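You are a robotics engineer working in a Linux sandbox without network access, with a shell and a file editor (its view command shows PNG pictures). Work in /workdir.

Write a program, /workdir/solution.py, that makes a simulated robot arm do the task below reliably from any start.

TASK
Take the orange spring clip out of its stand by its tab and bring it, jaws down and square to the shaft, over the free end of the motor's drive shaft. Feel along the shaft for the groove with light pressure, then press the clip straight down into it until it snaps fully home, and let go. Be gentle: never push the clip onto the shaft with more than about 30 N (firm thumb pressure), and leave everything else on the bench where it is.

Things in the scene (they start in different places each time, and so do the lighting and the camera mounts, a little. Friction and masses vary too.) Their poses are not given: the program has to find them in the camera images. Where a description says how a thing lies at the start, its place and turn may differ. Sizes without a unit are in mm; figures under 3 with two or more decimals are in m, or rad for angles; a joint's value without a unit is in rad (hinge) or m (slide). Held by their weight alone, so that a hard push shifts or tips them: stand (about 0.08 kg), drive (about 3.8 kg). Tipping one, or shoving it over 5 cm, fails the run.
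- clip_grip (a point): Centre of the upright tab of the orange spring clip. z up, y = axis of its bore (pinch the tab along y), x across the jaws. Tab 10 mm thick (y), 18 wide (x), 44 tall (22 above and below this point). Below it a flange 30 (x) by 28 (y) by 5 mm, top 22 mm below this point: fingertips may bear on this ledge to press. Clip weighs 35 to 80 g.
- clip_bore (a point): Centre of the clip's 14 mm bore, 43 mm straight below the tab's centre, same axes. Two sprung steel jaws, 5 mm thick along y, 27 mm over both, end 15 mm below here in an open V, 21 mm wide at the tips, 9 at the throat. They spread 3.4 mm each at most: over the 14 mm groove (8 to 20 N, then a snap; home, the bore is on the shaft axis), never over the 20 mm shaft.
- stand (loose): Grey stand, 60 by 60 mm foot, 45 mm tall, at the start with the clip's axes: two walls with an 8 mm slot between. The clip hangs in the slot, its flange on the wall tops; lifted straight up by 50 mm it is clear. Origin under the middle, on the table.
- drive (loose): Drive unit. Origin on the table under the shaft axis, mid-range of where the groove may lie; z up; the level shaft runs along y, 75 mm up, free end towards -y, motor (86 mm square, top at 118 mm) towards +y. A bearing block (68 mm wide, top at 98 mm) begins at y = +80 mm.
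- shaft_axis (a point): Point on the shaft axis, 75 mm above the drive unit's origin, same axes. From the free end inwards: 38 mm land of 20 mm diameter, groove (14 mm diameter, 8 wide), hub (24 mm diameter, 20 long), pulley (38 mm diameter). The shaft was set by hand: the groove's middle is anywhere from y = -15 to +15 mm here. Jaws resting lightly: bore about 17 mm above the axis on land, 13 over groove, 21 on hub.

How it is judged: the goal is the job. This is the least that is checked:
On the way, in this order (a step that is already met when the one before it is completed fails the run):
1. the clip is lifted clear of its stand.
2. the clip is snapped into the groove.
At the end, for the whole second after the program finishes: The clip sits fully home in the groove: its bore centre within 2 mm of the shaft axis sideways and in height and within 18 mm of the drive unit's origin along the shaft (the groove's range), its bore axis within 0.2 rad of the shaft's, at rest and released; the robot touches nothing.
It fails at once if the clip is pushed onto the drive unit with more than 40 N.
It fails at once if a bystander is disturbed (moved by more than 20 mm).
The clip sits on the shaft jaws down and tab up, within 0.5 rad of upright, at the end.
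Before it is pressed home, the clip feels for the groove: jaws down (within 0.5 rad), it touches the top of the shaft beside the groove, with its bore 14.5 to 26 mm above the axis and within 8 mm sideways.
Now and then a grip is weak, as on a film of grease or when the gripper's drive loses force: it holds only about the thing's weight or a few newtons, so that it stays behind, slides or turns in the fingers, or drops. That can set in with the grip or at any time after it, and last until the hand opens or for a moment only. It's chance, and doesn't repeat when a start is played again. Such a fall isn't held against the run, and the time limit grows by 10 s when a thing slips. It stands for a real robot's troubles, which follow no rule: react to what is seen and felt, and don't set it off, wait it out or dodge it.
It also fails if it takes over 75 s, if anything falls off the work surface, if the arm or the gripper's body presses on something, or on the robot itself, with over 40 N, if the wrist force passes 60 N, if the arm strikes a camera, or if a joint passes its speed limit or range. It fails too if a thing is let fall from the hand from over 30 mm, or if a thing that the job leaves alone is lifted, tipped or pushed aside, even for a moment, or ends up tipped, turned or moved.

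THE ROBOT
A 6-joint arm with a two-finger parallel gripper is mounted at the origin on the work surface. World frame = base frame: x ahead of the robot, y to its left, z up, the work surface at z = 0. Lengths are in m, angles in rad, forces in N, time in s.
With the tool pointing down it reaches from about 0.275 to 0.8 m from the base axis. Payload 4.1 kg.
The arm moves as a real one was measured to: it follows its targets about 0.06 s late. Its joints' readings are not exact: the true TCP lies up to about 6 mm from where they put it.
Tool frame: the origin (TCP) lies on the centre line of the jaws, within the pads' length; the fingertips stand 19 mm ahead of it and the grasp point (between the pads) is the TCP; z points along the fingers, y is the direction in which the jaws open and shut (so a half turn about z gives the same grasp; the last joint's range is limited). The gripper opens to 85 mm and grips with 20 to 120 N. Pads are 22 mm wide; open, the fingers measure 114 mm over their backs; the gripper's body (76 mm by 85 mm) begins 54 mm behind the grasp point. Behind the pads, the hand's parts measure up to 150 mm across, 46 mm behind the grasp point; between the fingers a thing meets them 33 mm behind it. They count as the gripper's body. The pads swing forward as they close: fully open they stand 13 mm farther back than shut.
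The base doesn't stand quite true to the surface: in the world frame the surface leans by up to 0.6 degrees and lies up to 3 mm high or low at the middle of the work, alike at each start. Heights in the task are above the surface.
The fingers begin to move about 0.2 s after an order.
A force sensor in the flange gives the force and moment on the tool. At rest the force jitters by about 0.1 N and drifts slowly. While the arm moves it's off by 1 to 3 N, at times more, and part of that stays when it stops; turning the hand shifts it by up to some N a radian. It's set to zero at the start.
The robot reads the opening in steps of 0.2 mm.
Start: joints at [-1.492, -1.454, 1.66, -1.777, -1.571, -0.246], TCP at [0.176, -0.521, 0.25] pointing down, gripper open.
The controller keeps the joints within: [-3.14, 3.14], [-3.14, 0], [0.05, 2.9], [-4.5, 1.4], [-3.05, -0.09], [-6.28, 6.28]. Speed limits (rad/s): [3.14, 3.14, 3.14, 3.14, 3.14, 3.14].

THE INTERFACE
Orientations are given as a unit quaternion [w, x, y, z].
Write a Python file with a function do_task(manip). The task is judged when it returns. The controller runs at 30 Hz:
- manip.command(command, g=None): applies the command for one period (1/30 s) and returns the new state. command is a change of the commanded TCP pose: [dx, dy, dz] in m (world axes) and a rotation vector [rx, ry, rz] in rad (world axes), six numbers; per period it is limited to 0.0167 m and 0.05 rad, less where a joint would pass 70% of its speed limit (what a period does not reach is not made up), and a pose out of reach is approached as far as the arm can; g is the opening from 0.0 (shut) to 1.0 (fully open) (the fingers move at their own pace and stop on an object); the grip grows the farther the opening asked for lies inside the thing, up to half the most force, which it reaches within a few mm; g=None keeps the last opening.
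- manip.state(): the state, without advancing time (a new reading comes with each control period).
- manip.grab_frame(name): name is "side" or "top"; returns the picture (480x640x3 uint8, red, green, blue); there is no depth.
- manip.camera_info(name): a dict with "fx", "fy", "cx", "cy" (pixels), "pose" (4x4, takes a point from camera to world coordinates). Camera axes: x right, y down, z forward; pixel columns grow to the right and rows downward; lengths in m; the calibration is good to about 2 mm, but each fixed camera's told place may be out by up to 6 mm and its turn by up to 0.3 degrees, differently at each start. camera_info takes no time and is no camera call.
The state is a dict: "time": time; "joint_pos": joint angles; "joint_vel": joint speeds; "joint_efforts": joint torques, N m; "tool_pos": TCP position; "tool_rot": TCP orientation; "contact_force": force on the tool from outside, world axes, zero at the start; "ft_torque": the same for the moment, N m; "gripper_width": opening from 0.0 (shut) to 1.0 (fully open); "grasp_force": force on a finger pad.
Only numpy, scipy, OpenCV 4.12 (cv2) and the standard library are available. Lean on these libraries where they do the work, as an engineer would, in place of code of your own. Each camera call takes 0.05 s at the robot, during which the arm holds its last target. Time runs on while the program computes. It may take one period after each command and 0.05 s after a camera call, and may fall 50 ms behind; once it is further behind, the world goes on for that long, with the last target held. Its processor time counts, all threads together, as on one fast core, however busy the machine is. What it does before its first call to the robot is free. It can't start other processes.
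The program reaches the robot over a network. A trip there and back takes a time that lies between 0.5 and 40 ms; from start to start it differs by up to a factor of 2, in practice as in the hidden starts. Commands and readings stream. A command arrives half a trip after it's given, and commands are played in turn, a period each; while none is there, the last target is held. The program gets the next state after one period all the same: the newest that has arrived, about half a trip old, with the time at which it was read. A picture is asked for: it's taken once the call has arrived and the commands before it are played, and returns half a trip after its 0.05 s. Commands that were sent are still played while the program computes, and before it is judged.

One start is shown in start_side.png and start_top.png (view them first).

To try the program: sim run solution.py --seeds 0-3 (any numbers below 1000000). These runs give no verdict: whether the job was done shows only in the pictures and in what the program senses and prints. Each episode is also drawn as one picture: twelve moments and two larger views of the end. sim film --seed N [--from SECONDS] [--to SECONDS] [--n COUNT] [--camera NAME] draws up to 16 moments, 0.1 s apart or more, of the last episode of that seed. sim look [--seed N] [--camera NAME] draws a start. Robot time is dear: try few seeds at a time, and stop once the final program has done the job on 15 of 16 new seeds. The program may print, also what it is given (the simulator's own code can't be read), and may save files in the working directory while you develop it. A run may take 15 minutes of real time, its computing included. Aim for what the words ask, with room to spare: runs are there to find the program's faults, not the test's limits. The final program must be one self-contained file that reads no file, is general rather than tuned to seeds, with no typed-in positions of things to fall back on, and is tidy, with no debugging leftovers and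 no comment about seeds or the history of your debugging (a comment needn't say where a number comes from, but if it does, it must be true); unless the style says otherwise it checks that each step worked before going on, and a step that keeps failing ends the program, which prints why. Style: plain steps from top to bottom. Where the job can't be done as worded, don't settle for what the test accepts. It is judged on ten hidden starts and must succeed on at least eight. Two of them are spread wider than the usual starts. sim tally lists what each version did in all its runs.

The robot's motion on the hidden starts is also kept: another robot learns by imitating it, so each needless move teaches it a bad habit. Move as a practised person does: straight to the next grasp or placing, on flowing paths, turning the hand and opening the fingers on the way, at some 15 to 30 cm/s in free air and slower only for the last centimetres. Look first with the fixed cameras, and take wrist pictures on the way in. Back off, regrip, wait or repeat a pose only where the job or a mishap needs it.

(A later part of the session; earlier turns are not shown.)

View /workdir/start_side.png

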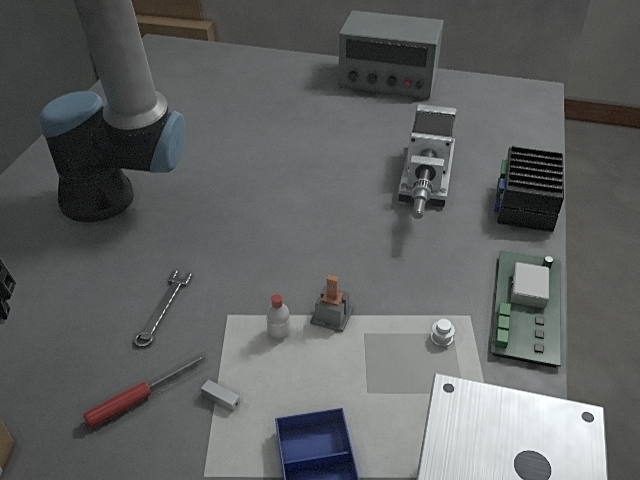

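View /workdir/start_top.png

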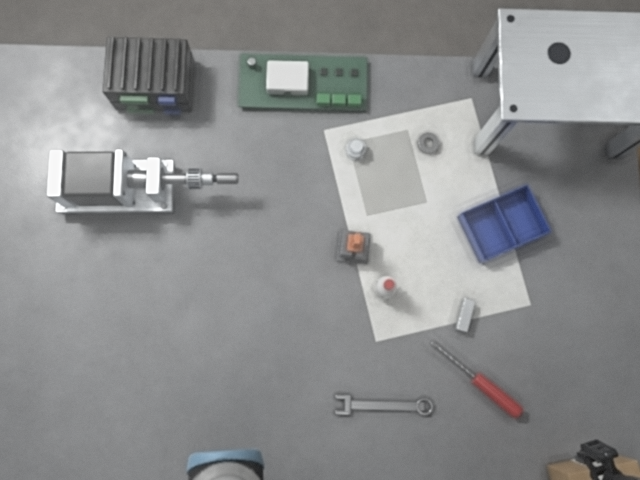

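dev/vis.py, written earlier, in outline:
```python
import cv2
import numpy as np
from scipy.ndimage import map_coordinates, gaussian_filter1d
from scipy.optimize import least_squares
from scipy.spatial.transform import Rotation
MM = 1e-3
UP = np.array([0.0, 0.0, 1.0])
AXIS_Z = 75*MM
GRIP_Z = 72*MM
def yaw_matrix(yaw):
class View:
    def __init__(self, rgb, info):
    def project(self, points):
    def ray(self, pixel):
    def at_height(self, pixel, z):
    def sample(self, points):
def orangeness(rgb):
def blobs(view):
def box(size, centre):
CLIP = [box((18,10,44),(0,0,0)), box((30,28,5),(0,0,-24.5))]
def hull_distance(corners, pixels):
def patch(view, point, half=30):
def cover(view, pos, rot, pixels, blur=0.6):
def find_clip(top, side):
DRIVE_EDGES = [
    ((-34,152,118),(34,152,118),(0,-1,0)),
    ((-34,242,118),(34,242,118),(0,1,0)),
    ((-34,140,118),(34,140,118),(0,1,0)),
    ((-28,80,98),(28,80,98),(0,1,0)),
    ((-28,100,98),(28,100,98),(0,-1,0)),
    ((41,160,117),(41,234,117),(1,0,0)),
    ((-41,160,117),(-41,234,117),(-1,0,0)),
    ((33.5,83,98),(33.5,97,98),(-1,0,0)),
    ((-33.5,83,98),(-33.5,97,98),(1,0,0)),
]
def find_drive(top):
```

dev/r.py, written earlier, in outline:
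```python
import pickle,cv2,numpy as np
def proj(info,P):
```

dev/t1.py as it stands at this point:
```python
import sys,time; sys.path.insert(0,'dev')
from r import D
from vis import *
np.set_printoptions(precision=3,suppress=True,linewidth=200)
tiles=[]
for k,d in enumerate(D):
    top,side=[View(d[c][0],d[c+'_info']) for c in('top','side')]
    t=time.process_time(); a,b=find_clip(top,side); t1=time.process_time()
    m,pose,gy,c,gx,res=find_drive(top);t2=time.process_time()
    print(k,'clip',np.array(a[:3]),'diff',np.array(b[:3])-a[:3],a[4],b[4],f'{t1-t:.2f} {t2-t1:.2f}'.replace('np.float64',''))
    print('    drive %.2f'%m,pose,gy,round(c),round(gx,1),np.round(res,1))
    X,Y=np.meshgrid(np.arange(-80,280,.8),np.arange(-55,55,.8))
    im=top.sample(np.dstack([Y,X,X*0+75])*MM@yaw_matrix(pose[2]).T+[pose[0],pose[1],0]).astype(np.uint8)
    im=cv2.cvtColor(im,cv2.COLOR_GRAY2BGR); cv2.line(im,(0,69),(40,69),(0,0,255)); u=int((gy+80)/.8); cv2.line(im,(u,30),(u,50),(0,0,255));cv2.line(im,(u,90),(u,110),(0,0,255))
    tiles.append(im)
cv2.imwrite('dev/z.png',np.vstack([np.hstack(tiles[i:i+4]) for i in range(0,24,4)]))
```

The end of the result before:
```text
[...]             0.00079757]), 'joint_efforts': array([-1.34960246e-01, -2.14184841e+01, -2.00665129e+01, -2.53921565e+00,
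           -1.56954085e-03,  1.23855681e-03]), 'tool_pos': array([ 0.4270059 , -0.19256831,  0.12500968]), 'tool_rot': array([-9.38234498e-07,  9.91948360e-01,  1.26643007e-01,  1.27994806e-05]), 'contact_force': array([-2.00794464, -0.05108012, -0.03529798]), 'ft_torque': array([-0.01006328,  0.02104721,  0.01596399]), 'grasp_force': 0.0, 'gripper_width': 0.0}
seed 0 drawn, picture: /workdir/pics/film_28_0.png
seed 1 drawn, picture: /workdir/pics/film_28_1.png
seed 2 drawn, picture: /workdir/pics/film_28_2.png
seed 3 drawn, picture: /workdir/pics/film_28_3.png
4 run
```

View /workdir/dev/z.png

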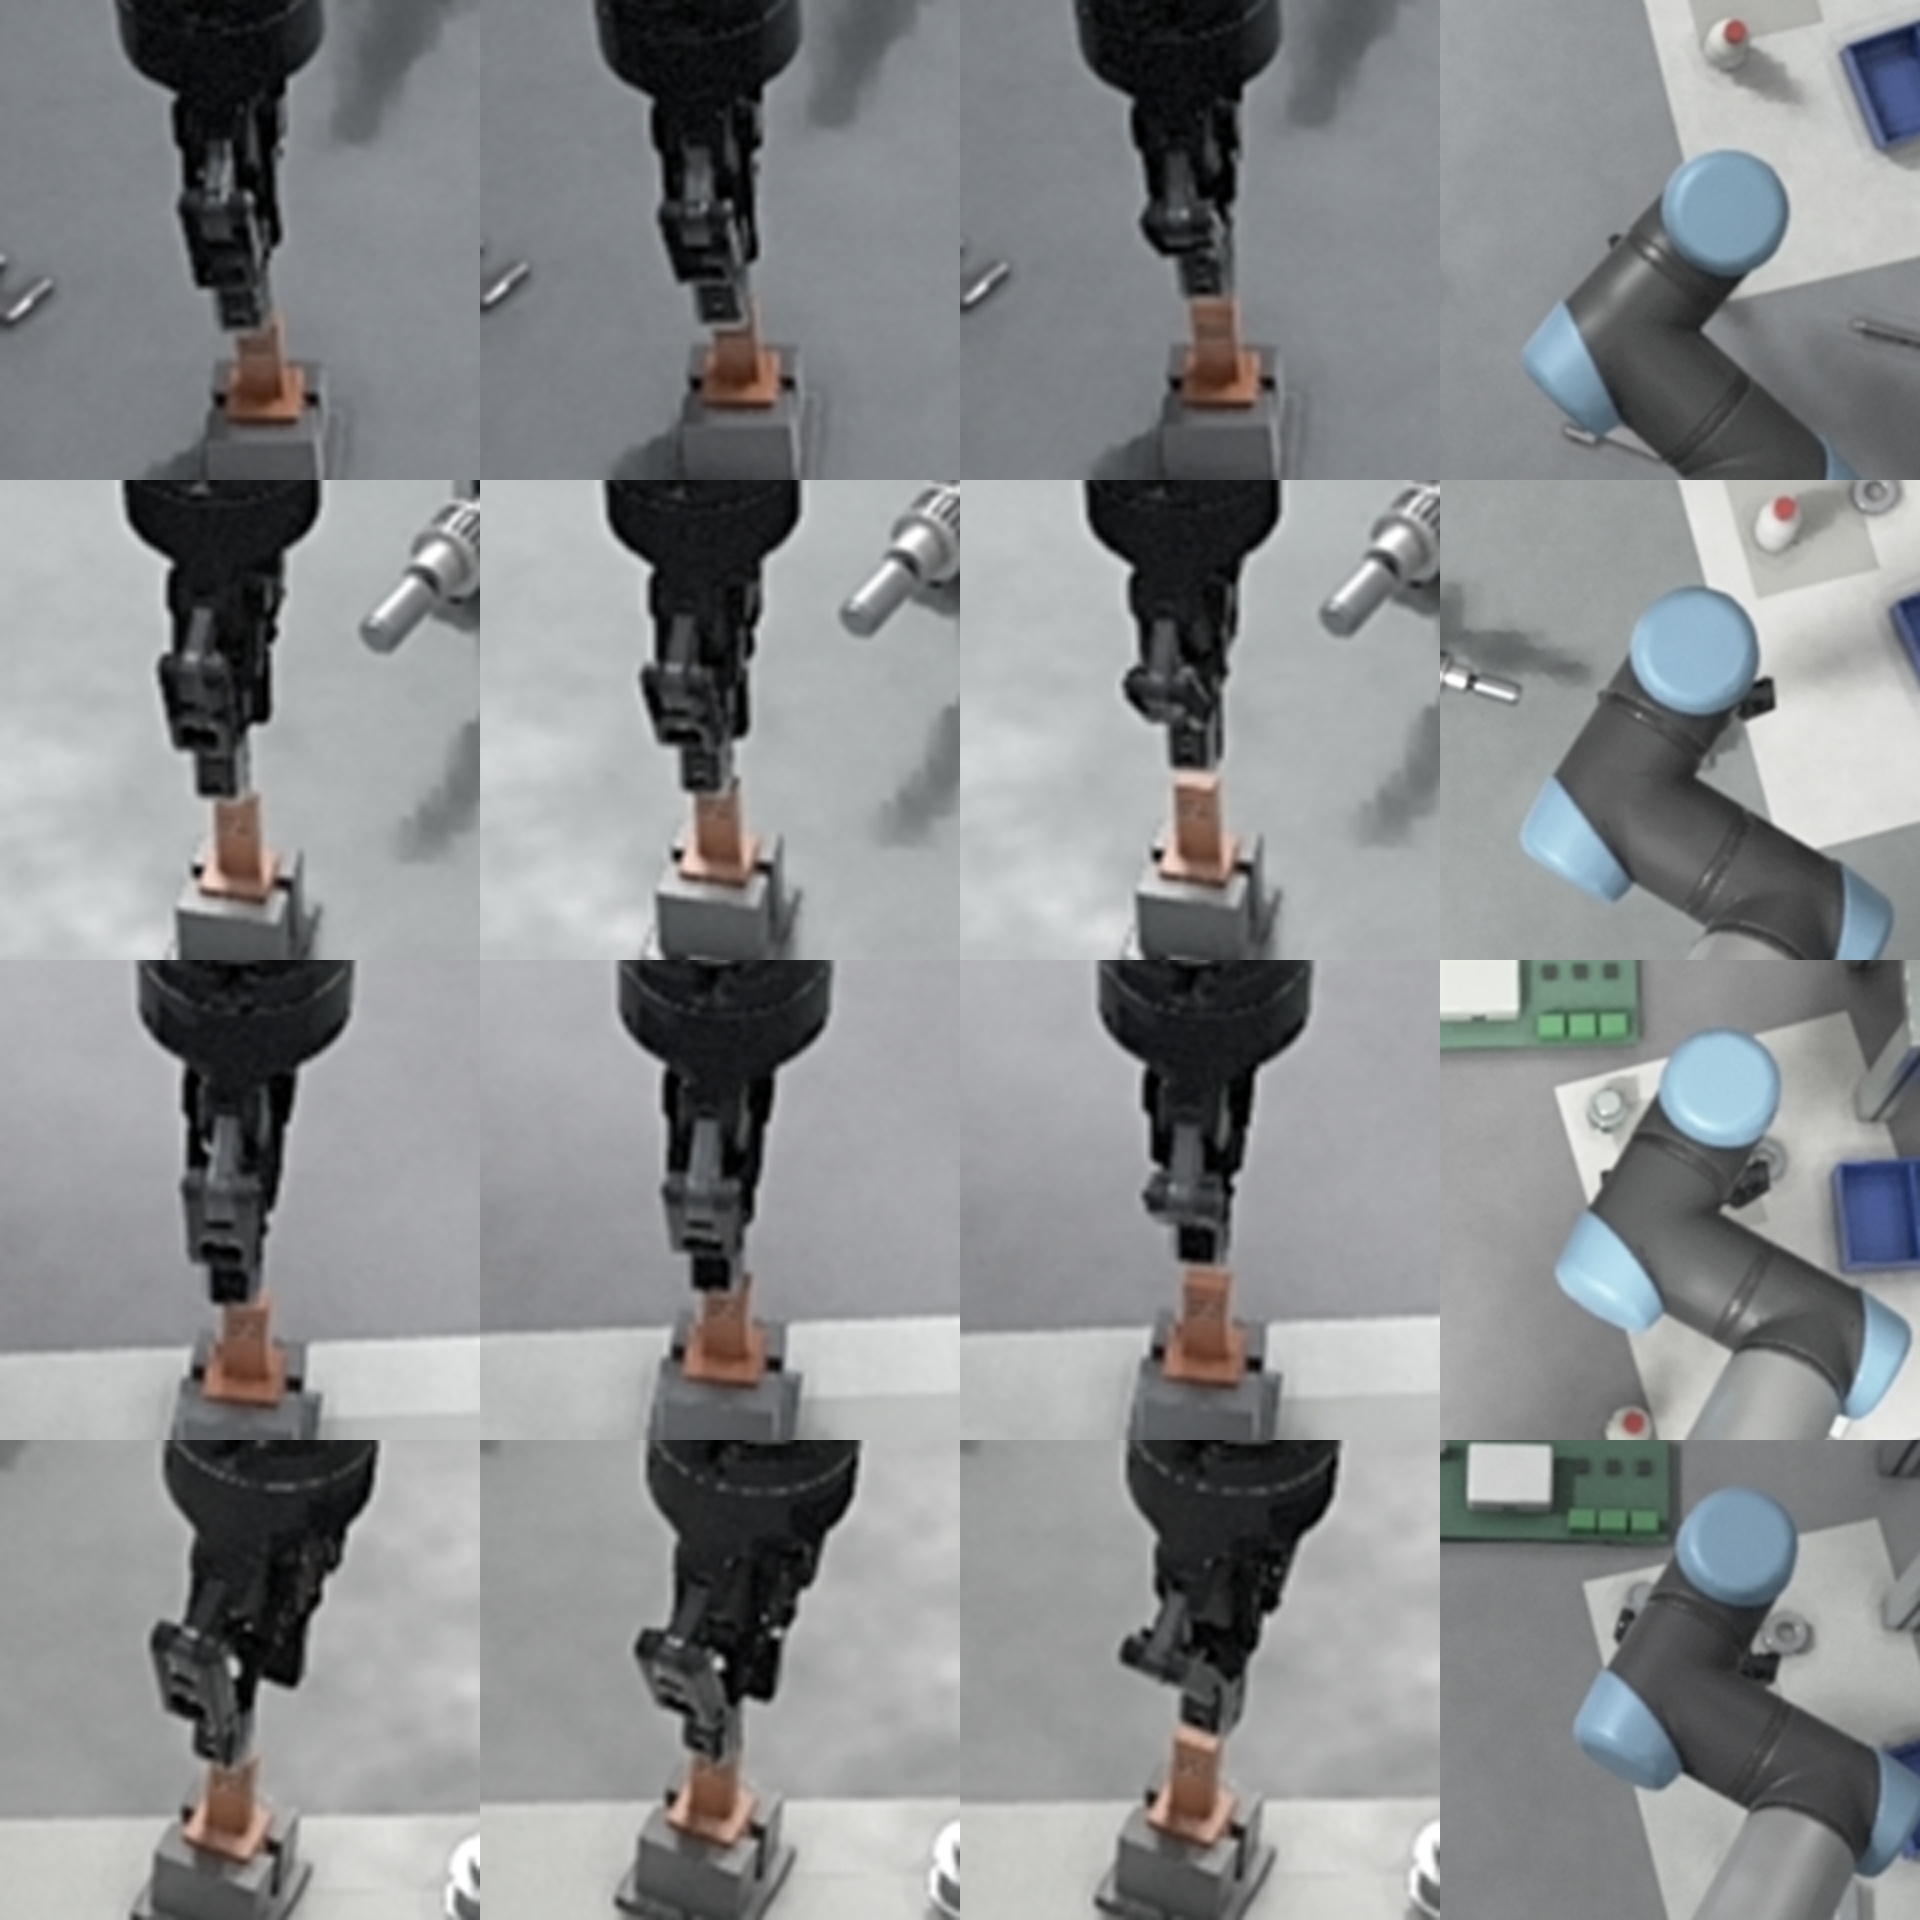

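```bash
cd /workdir; cat > dev/plot.py <<'E'
import cv2,numpy as np
def plot(panels,path,W=1800,H=260):
    out=[]
    for title,t,Y in panels:
        t=np.asarray(t); Y=np.asarray(Y,float).reshape(len(t),-1); im=np.full((H,W,3),255,np.uint8)
        lo,hi=np.nanmin(Y),np.nanmax(Y); pad=(hi-lo)*.05+1e-9; lo-=pad; hi+=pad
        X=60+(t-t[0])/(t[-1]-t[0])*(W-70); fy=lambda y:H-15-(y-lo)/(hi-lo)*(H-20)
        def ticks(a,b,n):
            s=10**np.floor(np.log10((b-a)/n)); s*= [k for k in(1,2,5,10) if k*s>=(b-a)/n][0]; return np.arange(np.ceil(a/s)*s,b,s)
        for y in ticks(lo,hi,8): cv2.line(im,(60,int(fy(y))),(W,int(fy(y))),(220,)*3); cv2.putText(im,'%g'%round(y,4),(2,int(fy(y))+4),0,.4,(0,0,0))
        for x in ticks(t[0],t[-1],25): u=int(np.interp(x,t,X)); cv2.line(im,(u,0),(u,H-15),(220,)*3); cv2.putText(im,'%g'%round(x,3),(u-8,H-3),0,.4,(0,0,0))
        for j in range(Y.shape[1]): cv2.polylines(im,[(np.c_[X,fy(Y[:,j])]*16).astype(np.int32)],False,[(0,0,220),(0,150,0),(220,0,0),(0,0,0),(200,0,200),(0,150,200)][j],1,cv2.LINE_AA,4)
        cv2.putText(im,title,(70,15),0,.55,(0,0,0)); out.append(im)
    cv2.imwrite(path,np.vstack(out))
E
cat > dev/t2.py <<'E'
import sys,glob,pickle; sys.path.insert(0,'dev')
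from vis import *; from plot import plot
from r import D
np.set_printoptions(precision=2,suppress=True,linewidth=200)
P=[]
for f in sorted(glob.glob('dev/hov/*')):
    d=pickle.load(open(f,'rb')); L=d['log']; t=[s['time'] for s in L]
    P+=[('F',t,[s['contact_force'] for s in L])]
    if len(P)<3: P+=[('M',t,[s['ft_torque'] for s in L]),('w',t,[[s['gripper_width'],np.linalg.norm(s['joint_vel'])] for s in L])]
    for s,a,b in d['shots'][1:3]:
        v=View(a,d['top_info']); hsv=cv2.cvtColor(a,cv2.COLOR_RGB2HSV); m=cv2.inRange(hsv,(92,50,60),(110,255,255))
        cs=cv2.findContours(m,cv2.RETR_EXTERNAL,cv2.CHAIN_APPROX_NONE)[0]; p=v.project(s['tool_pos']+[0,0,.3])
        c=min([c for c in cs if len(c)>80],key=lambda c:np.linalg.norm(c.mean((0,1))-p)); e=cv2.fitEllipse(c)
        print(f,np.array(e[0]),np.array(e[1]),[ (v.at_height(np.array(e[0]),s['tool_pos'][2]+h)-s['tool_pos'])[:2]*1e3 for h in (.29,.31,.33)],np.array(d['b'][:2])-d['a'][:2])
plot(P,'dev/z.png')
d=D[0]; print(View(d['top'][0],d['top_info']).at_height(np.array([505,108.]),.25),View(d['side'][0],d['side_info']).at_height(np.array([425,375.]),.25))
E
python3 dev/t2.py
```

View /workdir/dev/z.png

View /workdir/pics/film_28_2.png

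```text
dev/hov/425.pkl [399.6  286.59] [60.65 61.1 ] [array([-2.48, -3.47]), array([-4.31, -1.16]), array([-6.15,  1.16])] [3.68 0.33]
dev/hov/425.pkl [398.56 287.42] [59.78 60.24] [array([-2.59, -3.36]), array([-4.4 , -1.08]), array([-6.21,  1.21])] [3.68 0.33]
dev/hov/492.pkl [339.53 238.37] [61.67 63.25] [array([ 0.66, -0.98]), array([-3.15, -0.24]), array([-6.96,  0.5 ])] [-5.31 -2.92]
dev/hov/492.pkl [339.21 240.05] [61.03 62.56] [array([ 0.52, -0.97]), array([-3.24, -0.23]), array([-6.99,  0.5 ])] [-5.31 -2.92]
dev/hov/622.pkl [408.08 132.93] [58.45 59.7 ] [array([-8.63,  4.77]), array([-15.98,   7.71]), array([-23.32,  10.66])] [  7.29 -16.18]
dev/hov/622.pkl [406.96 135.76] [57.47 59.06] [array([-8.71,  4.86]), array([-15.96,   7.77]), array([-23.21,  10.67])] [  7.29 -16.18]
dev/hov/657.pkl [403.81 112.23] [58.3  58.78] [array([ 3.91, -3.06]), array([-4.17,  0.15]), array([-12.24,   3.36])] [-1.06 -0.09]
dev/hov/657.pkl [402.69 115.21] [57.58 58.01] [array([ 3.86, -3.15]), array([-4.12,  0.03]), array([-12.09,   3.2 ])] [-1.06 -0.09]
[ 0.72 -0.4   0.25] [ 0.74 -0.47  0.25]
```

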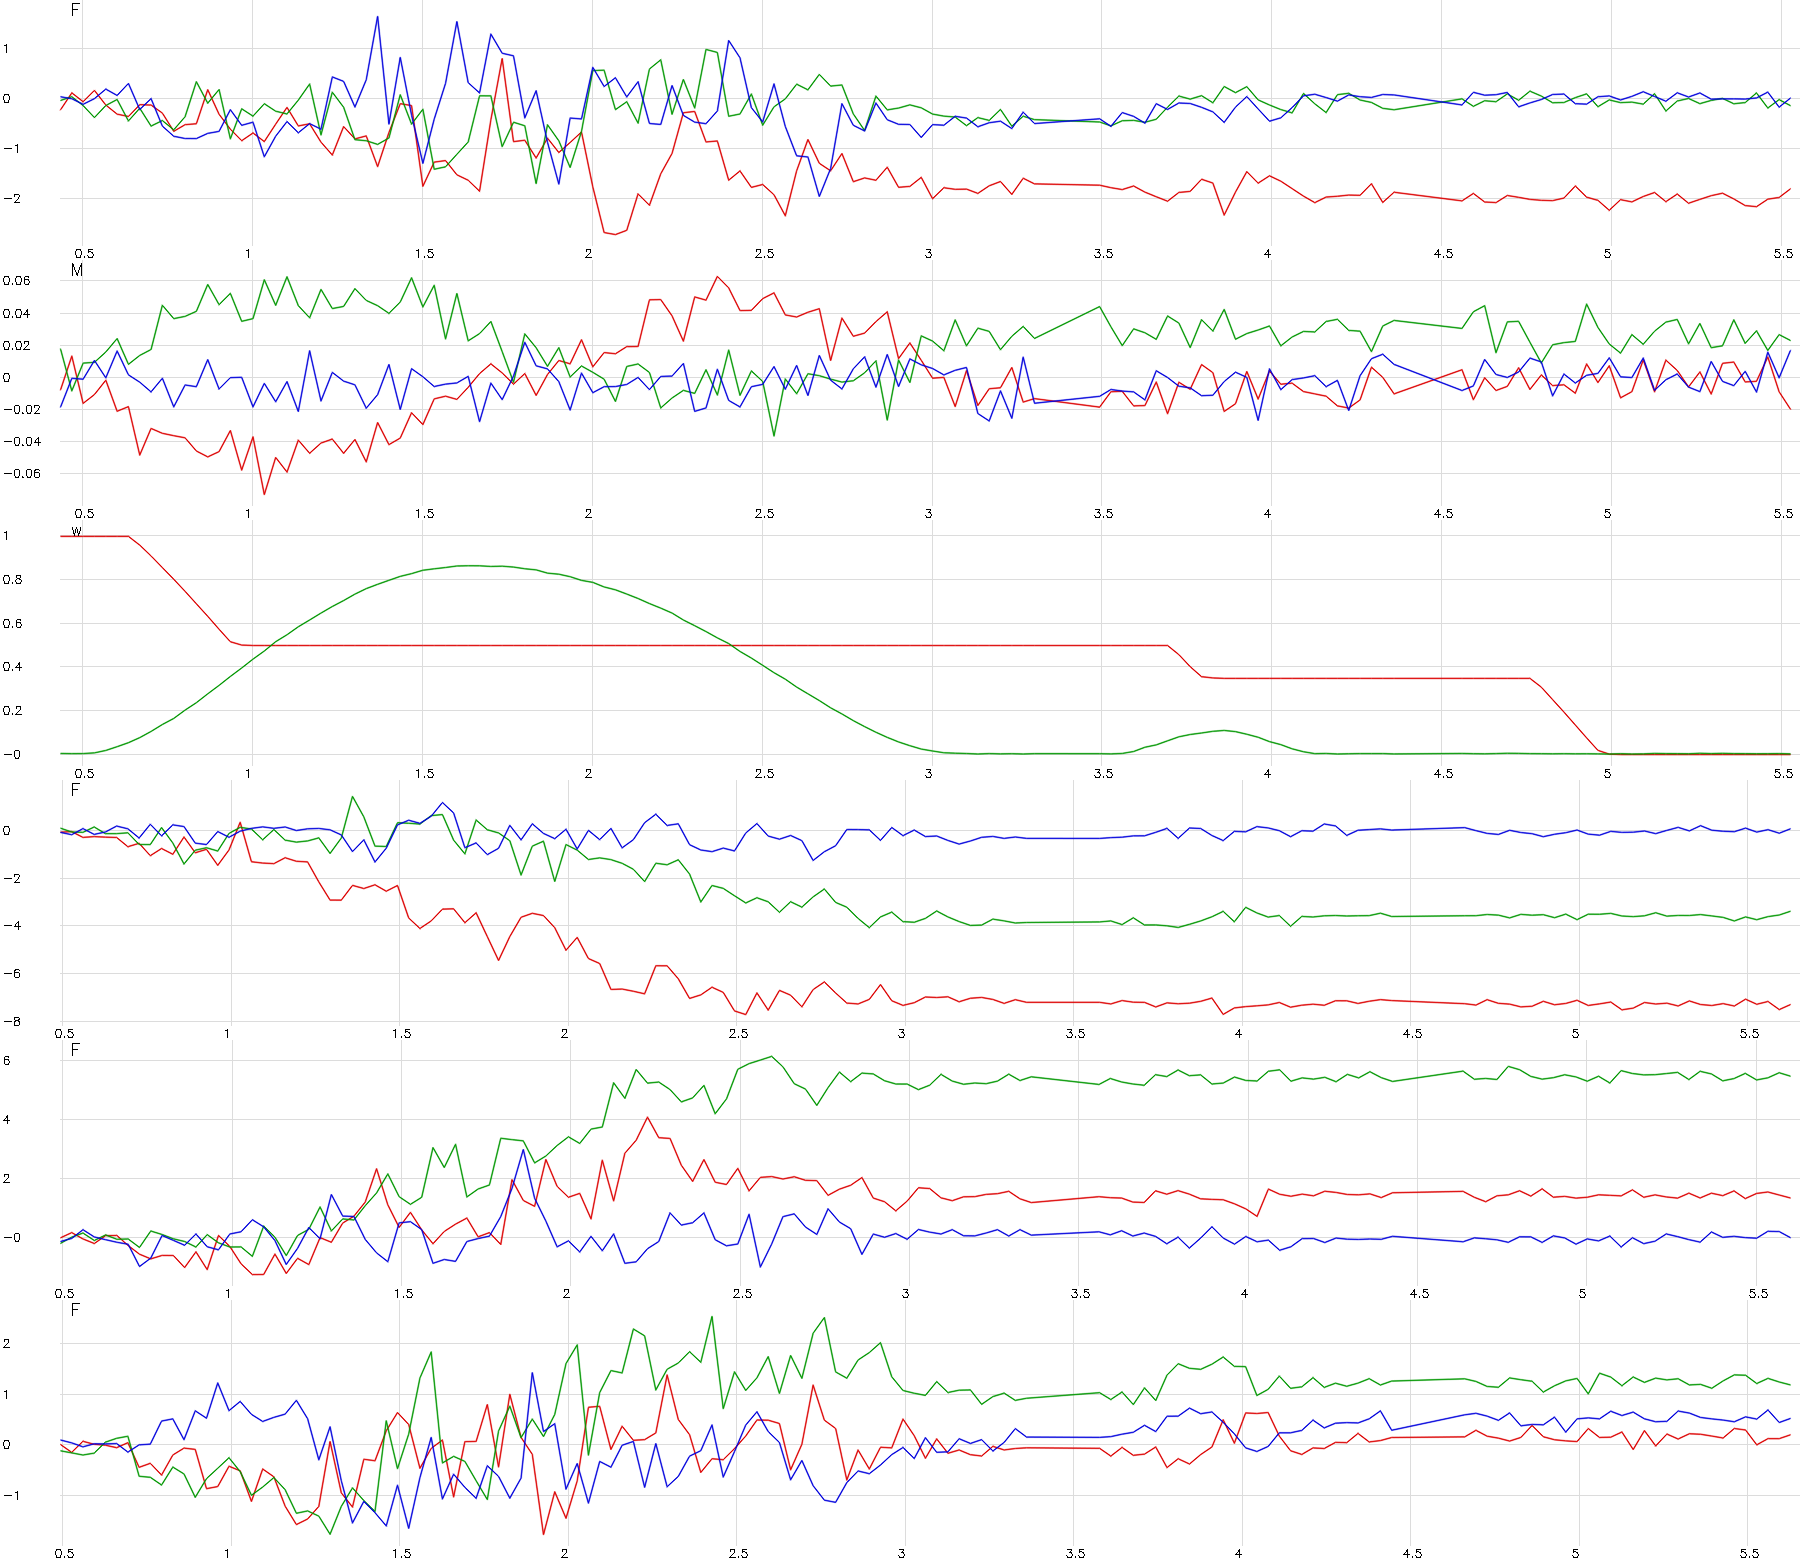

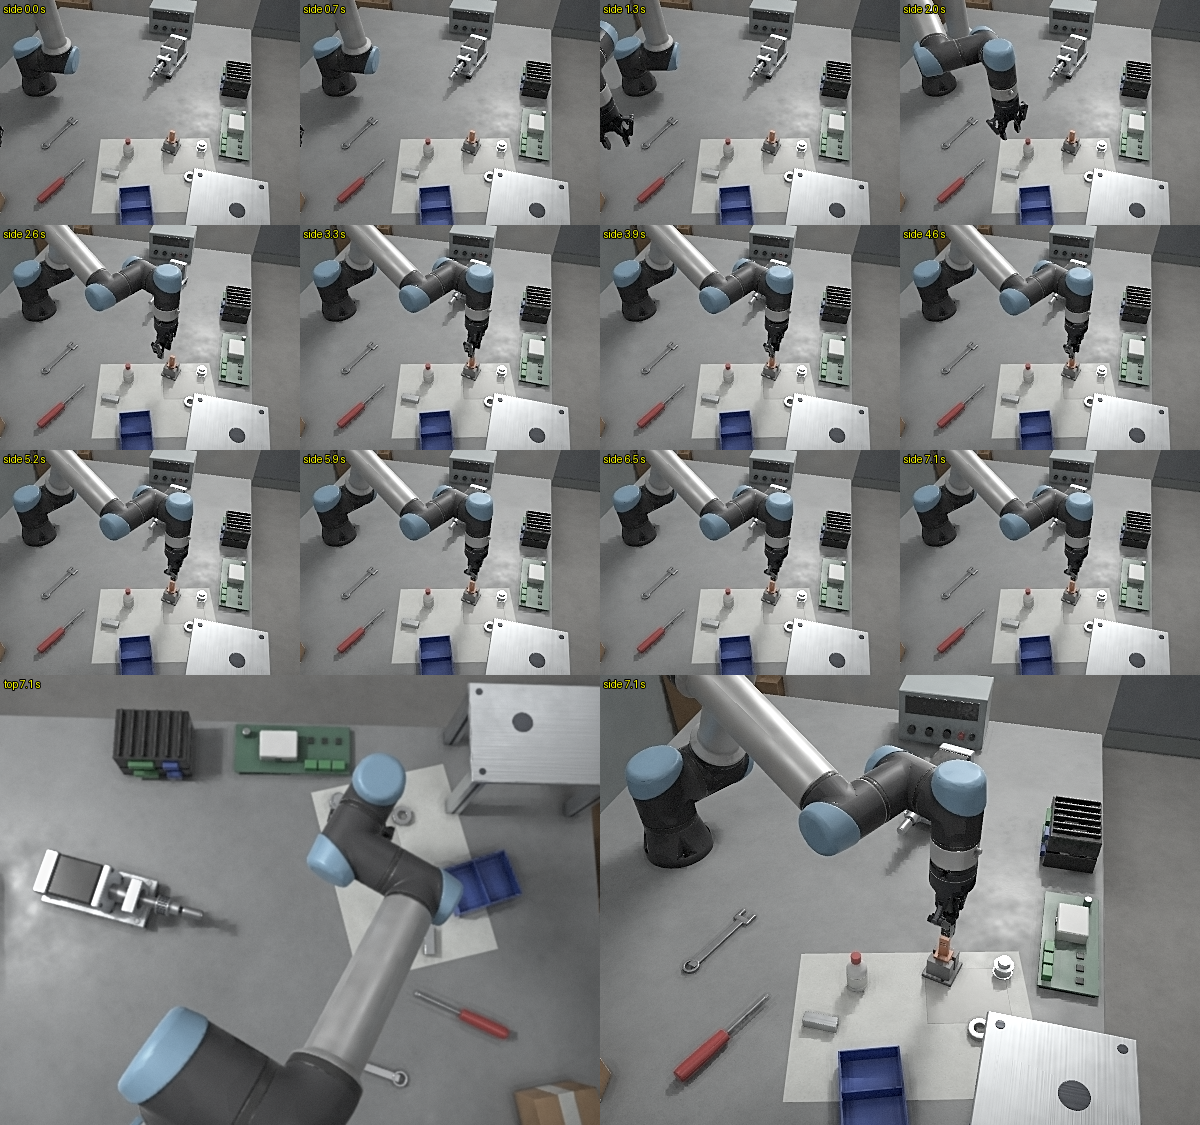

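```bash
cd /workdir; cat > solution.py <<'E'
"""Take the spring clip from its stand and snap it into the groove of the drive shaft."""
import cv2
import numpy as np
from scipy.interpolate import BSpline
from scipy.ndimage import gaussian_filter1d, map_coordinates
from scipy.optimize import least_squares
from scipy.spatial.transform import Rotation

MM = 1e-3
DT = 1 / 30
UP = np.array([0.0, 0.0, 1.0])

GRIP_Z = 72 * MM            # tab centre above the bench while the clip is in its stand
AXIS_Z = 75 * MM            # shaft axis above the bench
TCP_BELOW_GRIP = 3 * MM     # with the fingertips on the flange
BORE_BELOW_TCP = 40 * MM
CAP_ABOVE_TCP = 288 * MM    # blue wrist cap, on the tool axis
OPENING = 24 / 85           # passes the tab, but not the flange


class Failed(Exception):
    """A step did not work."""


def turn(yaw):
    return Rotation.from_rotvec(yaw * UP).as_matrix()


def hand_down(yaw):
    return Rotation.from_euler("xz", [np.pi, yaw])


# ---------------------------------------------------------------- seeing

class View:
    """One picture with its calibration."""

    def __init__(self, rgb, info):
        self.rgb = rgb
        self.grey = cv2.cvtColor(rgb, cv2.COLOR_RGB2GRAY).astype(np.float32)
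        self.hsv = cv2.cvtColor(rgb, cv2.COLOR_RGB2HSV)
        self.rot, self.eye = info["pose"][:3, :3], info["pose"][:3, 3]
        self.focal = np.array([info["fx"], info["fy"]])
        self.centre = np.array([info["cx"], info["cy"]])

    def project(self, points):
        q = (points - self.eye) @ self.rot
        return q[..., :2] / q[..., 2:] * self.focal + self.centre

    def at_height(self, pixel, z):
        ray = self.rot @ np.append((pixel - self.centre) / self.focal, 1.0)
        return self.eye + ray * (z - self.eye[2]) / ray[2]

    def sample(self, points):
        uv = self.project(points)
        return map_coordinates(self.grey, [uv[..., 1], uv[..., 0]], order=1, mode="nearest")

    def orange_blobs(self):
        mask = cv2.inRange(self.hsv, (6, 70, 50), (16, 255, 255))
        _, _, stats, centres = cv2.connectedComponentsWithStats(mask)
        return [c for c, s in zip(centres[1:], stats[1:]) if 40 < s[cv2.CC_STAT_AREA] < 1500]

    def orange_patch(self, point, half):
        """The pixels around a point, and how orange each is (0 to 1)."""
        u, v = np.round(self.project(point)).astype(int)
        rows, cols = np.mgrid[max(v - half, 0):min(v + half, 480), max(u - half, 0):min(u + half, 640)]
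        r, g, b = self.rgb[rows, cols].reshape(-1, 3).T.astype(float)
        tint = (r - b) / (r + g + b + 30)
        low = np.median(tint)
        high = np.median(tint[tint >= (low + tint.max()) / 2])
        return np.c_[cols.ravel(), rows.ravel()], np.clip((tint - low) / (high - low + 1e-6), 0, 1)


def look(manip, name):
    return View(manip.grab_frame(name), manip.camera_info(name))


def box(size, centre):
    signs = np.array([[x, y, z] for x in (-1, 1) for y in (-1, 1) for z in (-1, 1)])
    return (signs * size / 2 + centre) * MM


TAB = box((18, 10, 44), (0, 0, 0))
FLANGE = box((30, 28, 5), (0, 0, -24.5))


def coverage(view, corners, pixels):
    """How far a convex body covers each pixel (0 to 1, with a blurred outline)."""
    uv = view.project(corners)
    hull = uv[cv2.convexHull(uv.astype(np.float32), returnPoints=False)[:, 0]]
    edge = np.roll(hull, -1, axis=0) - hull
    normal = edge[:, ::-1] * (1, -1) / np.linalg.norm(edge, axis=1, keepdims=True)
    outside = (pixels @ normal.T - (hull * normal).sum(axis=1)).max(axis=1)
    return 0.5 - 0.5 * np.tanh(outside / 1.2)


def clip_coverage(view, pos, rot, pixels):
    return np.maximum(*[coverage(view, part @ rot.T + pos, pixels) for part in (TAB, FLANGE)])


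def find_clip(top, side):
    """Tab centre and yaw of the clip in its stand, as the top camera sees them."""
    z = GRIP_Z - 12 * MM
    pairs = [(top.at_height(a, z), side.at_height(b, z))
             for a in top.orange_blobs() for b in side.orange_blobs()]
    pairs = [(a, b) for a, b in pairs if np.linalg.norm(a - b) < 40 * MM and 0.25 < np.hypot(*a[:2]) < 0.82]
    if not pairs:
        raise Failed("the clip is not to be seen")
    rough, _ = min(pairs, key=lambda pair: np.linalg.norm(pair[0] - pair[1]))
    pixels, seen = top.orange_patch(rough, 17)

    def misfit(q):
        return clip_coverage(top, np.array([q[0], q[1], GRIP_Z]), turn(q[2]), pixels) - seen

    fits = [least_squares(misfit, [rough[0], rough[1], yaw], x_scale=[MM, MM, 0.05], ftol=1e-3, max_nfev=12)
            for yaw in (-0.4, 0.4)]
    x, y, yaw = min(fits, key=lambda fit: fit.cost).x
    return np.array([x, y, GRIP_Z]), yaw


# Edges on top of the drive, in its own frame (mm): two ends, and the direction to the brighter side.
DRIVE_EDGES = [
    ((-34, 152, 118), (34, 152, 118), (0, -1, 0)),      # dark motor body
    ((-34, 243, 118), (34, 243, 118), (0, 1, 0)),
    ((41.5, 160, 117), (41.5, 234, 117), (1, 0, 0)),
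    ((-41.5, 160, 117), (-41.5, 234, 117), (-1, 0, 0)),
    ((-34, 139, 118), (34, 139, 118), (0, 1, 0)),       # motor's front plate
    ((-28, 79, 98), (28, 79, 98), (0, 1, 0)),           # bearing block
    ((-28, 100, 98), (28, 100, 98), (0, -1, 0)),
    ((33.5, 83, 98), (33.5, 97, 98), (-1, 0, 0)),
    ((-33.5, 83, 98), (-33.5, 97, 98), (1, 0, 0)),
]
EDGE_POINTS = np.vstack([np.linspace(a, b, 12) for a, b, _ in DRIVE_EDGES]) * MM
EDGE_NORMALS = np.repeat([normal for _, _, normal in DRIVE_EDGES], 12, axis=0)


def placed(pose, points):
    return points @ turn(pose[2]).T + [pose[0], pose[1], 0]


def drive_candidates(top):
    """Rough poses (x, y, yaw) at which a dark square lies between two bright bands, like the motor's top."""
    step, half, middle = 4, 20, 197
    xs, ys = np.arange(100, 900, step) * MM, np.arange(-500, 600, step) * MM
    plan = np.log(top.sample(np.dstack(np.broadcast_arrays(xs, ys[:, None], 118 * MM))) + 10)
    u, v = np.meshgrid(*[np.arange(-half, half + 1) * step] * 2)
    yaws, scores = np.arange(-1.2, 1.21, 0.08), []
    for yaw in yaws:
        x, y = np.cos(yaw) * u + np.sin(yaw) * v, np.cos(yaw) * v - np.sin(yaw) * u + middle
        pattern = ((abs(x) < 42) & (y > 139) & (y < 266)) * np.where((y > 152) & (y < 243), -1, 1)
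        scores.append(cv2.matchTemplate(plan, cv2.GaussianBlur(np.float32(pattern), (0, 0), 0.8),
                                        cv2.TM_CCOEFF_NORMED))
    best, which = np.max(scores, axis=0), np.argmax(scores, axis=0)
    for _ in range(5):
        i, j = cv2.minMaxLoc(best)[3]
        cv2.circle(best, (i, j), 8, -1, cv2.FILLED)
        yaw = yaws[which[j, i]]
        yield np.array([xs[i + half] + np.sin(yaw) * middle * MM, ys[j + half] - np.cos(yaw) * middle * MM, yaw])


def fit_drive(top, pose):
    """Pull the drive's edges onto those in the picture; returns the pose and the share of edges met."""
    for reach in (9, 5, 3):
        offsets = np.arange(-reach - 2, reach + 2.1, 0.25) * MM
        profiles = top.sample(placed(pose, EDGE_POINTS[:, None] + offsets[:, None] * EDGE_NORMALS[:, None]))
        slopes = gaussian_filter1d(profiles, 4, axis=1, order=1)[:, 8:-8]
        found = placed(pose, EDGE_POINTS + offsets[8:-8][slopes.argmax(axis=1), None] * EDGE_NORMALS)
        weights = np.clip(slopes.max(axis=1) / 1.5, 0, 1)
        normals = EDGE_NORMALS @ turn(pose[2]).T

        def gaps(q):
            return ((placed(q, EDGE_POINTS) - found) * normals).sum(axis=1) / MM

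        pose = least_squares(lambda q: weights * gaps(q), pose, loss="cauchy", ftol=1e-3).x
    return pose, np.mean(weights * (abs(gaps(pose)) < 2))


def find_groove(top):
    """Middle of the groove and the shaft's yaw, as the top camera sees them."""
    pose, share = max((fit_drive(top, rough) for rough in drive_candidates(top)), key=lambda fit: fit[1])
    xs, ys = np.arange(-6, 6.1, 0.5) * MM, np.arange(-30, 30.1, 0.5) * MM
    strip = top.sample(placed(pose, np.dstack(np.broadcast_arrays(xs, ys[:, None], AXIS_Z + 6 * MM))))
    shade = gaussian_filter1d(np.log(strip.mean(axis=1) + 10), 3)
    dip = (shade[:-32] + shade[32:]) / 2 - shade[16:-16]
    print("drive", pose, share, dip.max(), ys[16 + dip.argmax()])
    if share < 0.4 or dip.max() < 0.2:
        raise Failed("the drive and its groove are not to be seen")
    return placed(pose, np.array([0, ys[16 + dip.argmax()], AXIS_Z])), pose[2]


def camera_error(top, tcp):
    """Where the top camera sees the blue wrist cap, less where the arm's readings put it."""
    cap = tcp + CAP_ABOVE_TCP * UP
    mask = cv2.inRange(top.hsv, (92, 45, 60), (110, 255, 255))
    outlines = cv2.findContours(mask, cv2.RETR_EXTERNAL, cv2.CHAIN_APPROX_NONE)[0]
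    ellipses = [cv2.fitEllipse(cv2.convexHull(o)) for o in outlines if cv2.contourArea(o) > 1500]
    errors = [top.at_height(np.array(centre), cap[2]) - cap
              for centre, (short, long), _ in ellipses if short > 0.85 * long]
    errors = [e for e in errors if np.linalg.norm(e) < 25 * MM]
    if not errors:
        raise Failed("the wrist cap is not to be seen")
    return errors[0]


# ---------------------------------------------------------------- moving

class Arm:
    """Keeps the commanded pose, the finger order and the force sensor's zero."""

    def __init__(self, manip):
        self.manip = manip
        self.state = manip.state()
        self.pos = np.array(self.state["tool_pos"])
        self.rot = Rotation.from_quat(np.roll(self.state["tool_rot"], -1))
        self.opening = None
        self.zero = np.zeros(3)

    @property
    def tcp(self):
        return np.array(self.state["tool_pos"])

    @property
    def force(self):
        return self.state["contact_force"] - self.zero

    @property
    def width(self):
        return self.state["gripper_width"] * 85 * MM

    def step(self, shift=np.zeros(3), spin=np.zeros(3)):
        self.state = self.manip.command(np.r_[shift, spin], self.opening)
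        self.pos = self.pos + shift
        self.rot = Rotation.from_rotvec(spin) * self.rot

    def hold(self, periods):
        for _ in range(periods):
            self.step()

    def tare(self, periods=3):
        readings = []
        for _ in range(periods):
            self.step()
            readings.append(self.state["contact_force"])
        self.zero = np.mean(readings, axis=0)

    def travel(self, points, rot=None, speed=0.28, turn_after=0.0, end_speed=0.0):
        """Follow a smooth curve that rounds the given points and ends on the last."""
        points = np.vstack([self.pos, *points])
        degree = min(2, len(points) - 1)
        knots = np.r_[[0] * degree, np.linspace(0, 1, len(points) - degree + 1), [1] * degree]
        curve = BSpline(knots, points, degree)(np.linspace(0, 1, 200))
        along = np.r_[0, np.cumsum(np.linalg.norm(np.diff(curve, axis=0), axis=1))]
        spin = np.zeros(3) if rot is None else (rot * self.rot.inv()).as_rotvec()
        ramp = min(0.55, np.sqrt(along[-1] / 0.5))
        duration = max(along[-1] / speed + ramp, 2 * ramp, np.linalg.norm(spin) / 0.55, 2 * DT)
        t = np.arange(DT / 2, duration, DT)
        pace = np.sin(np.pi / 2 * np.minimum(1, np.minimum(t, duration - t) / ramp)) ** 2
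        done = np.cumsum(pace) / pace.sum() * along[-1]
        turned = np.clip((done - turn_after) / (along[-1] - turn_after), 0, 1)
        for s, share in zip(done, np.diff(turned, prepend=0)):
            self.step(np.array([np.interp(s, along, c) for c in curve.T]) - self.pos, spin * share)


def do_task(manip):
    top, side = look(manip, "top"), look(manip, "side")
    clip, clip_yaw = find_clip(top, side)
    groove, shaft_yaw = find_groove(top)
    arm = Arm(manip)
    arm.opening = OPENING
    hover = clip + 55 * MM * UP
    arm.travel([hover + 60 * MM * UP, hover], hand_down(clip_yaw))
    arm.tare()
    error = camera_error(look(manip, "top"), arm.tcp)
    look(manip, "side")
    print("clip", clip, clip_yaw, "groove", groove, shaft_yaw, "error", error)
    clip, groove = clip - error, groove - error
    arm.travel([clip + 40 * MM * UP, clip + 4 * MM * UP])
    arm.tare()
    while arm.force[2] < 2 and arm.pos[2] > 0.055:
        arm.step(-6 * MM * DT * UP)
    print("ledge", arm.tcp)
    ledge = arm.tcp[2]
    arm.hold(5)
    arm.travel([np.r_[arm.pos[:2], ledge + 1.0 * MM]])
    arm.opening = 0.0
    arm.hold(18)
    look(manip, "side")
    frame = turn(shaft_yaw)
    groove = groove + (ledge - 69 * MM) * UP
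    hover = groove + frame @ [0, -14 * MM, 28 * MM + BORE_BELOW_TCP]
    arm.travel([arm.pos + 50 * MM * UP, arm.pos + 100 * MM * UP, hover + 30 * MM * UP, hover], hand_down(shaft_yaw), turn_after=55 * MM)
    arm.hold(2)
    arm.tare()
    look(manip, "top"), look(manip, "side")
    where = lambda: (frame.T @ (arm.tcp - groove) - BORE_BELOW_TCP * UP) / MM
    go = lambda v: arm.step(frame @ np.array(v) * MM * DT)
    n = 0
    for _ in range(150):
        f = frame.T @ arm.force
        n += f[2] > 1
        go([np.clip(f[0], -5, 5), 0, -6 if not n else np.clip(f[2] - 4, -3, 3)])
        if n > 40:
            break
    land = where()
    print("land", land)
    for _ in range(150):
        f = frame.T @ arm.force
        if f[2] < 1 or f[1] < -8:
            break
        go([np.clip(f[0], -5, 5), 6, np.clip(f[2] - 4, -3, 3)])
    print("edge", where())
    for _ in range(250):
        f = frame.T @ arm.force
        if f[2] > 24 or where()[2] < land[2] - 15.5 and f[2] > 8:
            break
        go([np.clip(f[0], -5, 5), np.clip(0.5 * f[1], -3, 3), -4])
    print("end", where(), f)
    for _ in range(10):
        f = frame.T @ arm.force
        go(np.clip(0.5 * (f - [0, 0, 3]), -3, 3))
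    look(manip, "side")
    arm.opening = 0.4
    arm.hold(14)
    arm.travel([arm.pos + 70 * MM * UP])
    look(manip, "top"), look(manip, "side")
E
cat > dev/wrap.py <<'E'

import pickle as _pk, os as _os, time as _tm
_task = do_task
class _Spy:
    def __init__(s,m): s.m=m; s.log=[]; s.pics=[]
    def command(s,c,g=None):
        st=s.m.command(c,g); s.log.append((np.array(c),g,st)); return st
    def state(s): return s.m.state()
    def camera_info(s,n): return s.m.camera_info(n)
    def grab_frame(s,n):
        f=s.m.grab_frame(n); s.pics.append((n,f,s.m.camera_info(n),s.m.state())); return f
def do_task(m):
    np.set_printoptions(precision=4,suppress=True,linewidth=200)
    s=_Spy(m)
    try: _task(s)
    finally:
        name='%d'%(s.pics[0][2]['pose'][:3,3].dot([1e5,3e4,7e3])%10000)
        k=0
        while _os.path.exists(f'/workdir/dev/log/{name}_{k}.pkl'): k+=1
        _pk.dump((s.log,s.pics),open(f'/workdir/dev/log/{name}_{k}.pkl','wb')); print('log',f'{name}_{k}')
E
mkdir -p dev/log; cat > dev/go.sh <<'E'
cat solution.py $2 dev/wrap.py > dev/run.py; sim run dev/run.py --seeds $1
E
cat > dev/t1.py <<'E'
import sys,time; sys.path.insert(0,'dev'); sys.path.insert(0,'.')
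from r import D
from solution import *
np.set_printoptions(precision=3,suppress=True,linewidth=200)
tiles=[]
for k,d in enumerate(D):
    top,side=[View(d[c][0],d[c+'_info']) for c in('top','side')]
    t=time.process_time(); c,cy=find_clip(top,side); t1=time.process_time()
    g,yaw=find_groove(top);t2=time.process_time()
    print('     ',k,c,round(cy,3),f'{t1-t:.2f} {t2-t1:.2f}',sorted([round(float(fit_drive(top,r)[1]),2) for r in drive_candidates(top)]))
    X,Y=np.meshgrid(np.arange(-60,90,.5),np.arange(-30,30,.5))
    im=top.sample(np.dstack([Y,X,X*0])*MM@turn(yaw).T+g).astype(np.uint8)
    im=cv2.cvtColor(im,cv2.COLOR_GRAY2BGR); cv2.line(im,(0,60),(40,60),(0,0,255)); u=120; cv2.line(im,(u,20),(u,45),(0,0,255));cv2.line(im,(u,75),(u,110),(0,0,255))
    tiles.append(im)
cv2.imwrite('dev/z.png',np.vstack([np.hstack(tiles[i:i+4]) for i in range(0,24,4)]))
E
python3 dev/t1.py
```

View /workdir/dev/z.png

```text
drive [ 0.535  0.048 -0.297] 0.98664206 0.9740176 -0.011
      0 [ 0.493 -0.141  0.072] 0.098 0.59 1.40 [0.25, 0.34, 0.44, 0.47, 0.99]
drive [0.581 0.19  0.278] 0.9396998 0.83382845 0.0045000000000000005
      1 [ 0.623 -0.22   0.072] 0.065 0.23 0.11 [0.09, 0.18, 0.3, 0.39, 0.94]
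drive [ 0.523  0.128 -0.224] 0.7777778 0.89520884 -0.0055
      2 [ 0.657 -0.212  0.072] -0.23 0.05 0.17 [0.12, 0.17, 0.25, 0.35, 0.78]
drive [0.443 0.102 0.048] 0.9715702 0.9511123 0.0105
      3 [ 0.425 -0.193  0.072] 0.254 0.06 0.11 [0.13, 0.32, 0.37, 0.56, 0.97]
drive [ 0.637  0.115 -0.251] 0.7962963 0.7856269 -0.004
      4 [ 0.507 -0.224  0.072] 0.371 0.06 0.13 [0.07, 0.36, 0.43, 0.55, 0.8]
drive [ 0.628  0.069 -0.129] 0.9852416 1.0047207 0.0125
      5 [ 0.542 -0.296  0.072] -0.43 0.09 0.76 [0.15, 0.23, 0.39, 0.44, 0.99]
drive [ 0.432  0.08  -0.08 ] 0.9678647 0.8381643 -0.016
      6 [ 0.561 -0.212  0.072] 0.227 0.06 0.10 [0.09, 0.09, 0.1, 0.36, 0.97]
drive [ 0.508  0.18  -0.154] 0.787037 0.8888931 0.0055
      7 [ 0.518 -0.178  0.072] 0.294 0.26 0.60 [0.11, 0.16, 0.2, 0.49, 0.79]
drive [0.643 0.15  0.171] 0.8601357 0.9666152 -0.0135
      8 [ 0.524 -0.166  0.072] -0.384 0.19 0.45 [0.17, 0.17, 0.31, 0.32, 0.86]
drive [0.529 0.003 0.165] 0.9444444 0.94067144 -0.0085
      9 [ 0.555 -0.128  0.072] -0.436 0.06 0.13 [0.08, 0.2, 0.25, 0.43, 0.94]
drive [ 0.632  0.102 -0.219] 0.92499644 0.7674141 -0.0015
      10 [ 0.373 -0.288  0.072] -0.133 0.08 0.11 [0.08, 0.14, 0.18, 0.39, 0.92]
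drive [ 0.5    0.148 -0.272] 0.8792066 0.8591728 0.0095
      11 [ 0.415 -0.188  0.072] 0.44 0.05 0.17 [0.18, 0.18, 0.33, 0.51, 0.88]
drive [ 0.488  0.018 -0.179] 0.7685185 0.62108326 0.004
      12 [ 0.566 -0.253  0.072] 0.41 0.07 0.13 [0.34, 0.37, 0.41, 0.43, 0.77]
drive [ 0.702  0.13  -0.141] 0.96095085 0.9634905 0.011
      13 [ 0.555 -0.276  0.072] 0.458 0.06 0.13 [0.1, 0.15, 0.16, 0.33, 0.96]
drive [ 0.509 -0.033  0.231] 0.86762744 0.61788845 -0.006500000000000001
      14 [ 0.56  -0.138  0.072] 0.114 0.15 0.16 [0.1, 0.12, 0.22, 0.31, 0.87]
drive [ 0.56   0.067 -0.277] 0.8497968 0.6892252 -0.003
      15 [ 0.39  -0.334  0.072] -0.073 0.07 0.11 [0.18, 0.18, 0.34, 0.56, 0.85]
drive [ 0.471 -0.033 -0.086] 0.7777778 0.7540736 -0.005
      16 [ 0.612 -0.314  0.072] -0.433 0.05 0.12 [0.05, 0.18, 0.24, 0.39, 0.78]
drive [ 0.615  0.034 -0.081] 0.91406167 0.8392606 0.007
      17 [ 0.561 -0.222  0.072] 0.232 0.07 0.16 [0.14, 0.17, 0.35, 0.42, 0.91]
drive [ 0.588  0.006 -0.258] 0.8766697 0.8199363 -0.015
      18 [ 0.551 -0.277  0.072] 0.037 0.07 0.12 [0.18, 0.3, 0.33, 0.58, 0.88]
drive [ 0.461  0.15  -0.257] 0.7592593 0.7002988 0.0055
      19 [ 0.564 -0.303  0.072] -0.246 0.08 1.02 [0.17, 0.29, 0.34, 0.39, 0.76]
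drive [ 0.603 -0.05   0.014] 0.9528083 0.923017 0.0
      20 [ 0.577 -0.225  0.072] 0.157 0.11 0.68 [0.17, 0.18, 0.29, 0.5, 0.95]
drive [ 0.513  0.171 -0.244] 0.95637167 0.7573352 -0.0055
      21 [ 0.534 -0.301  0.072] 0.435 0.03 0.10 [0.22, 0.26, 0.29, 0.32, 0.96]
drive [0.541 0.058 0.086] 0.6406155 0.327116 -0.001
      22 [ 0.621 -0.333  0.072] -0.394 0.04 0.10 [0.1, 0.14, 0.16, 0.37, 0.64]
drive [ 0.614 -0.029 -0.232] 0.9364056 0.8608141 -0.006500000000000001
      23 [ 0.637 -0.193  0.072] 0.256 0.06 0.13 [0.09, 0.16, 0.29, 0.33, 0.94]
```

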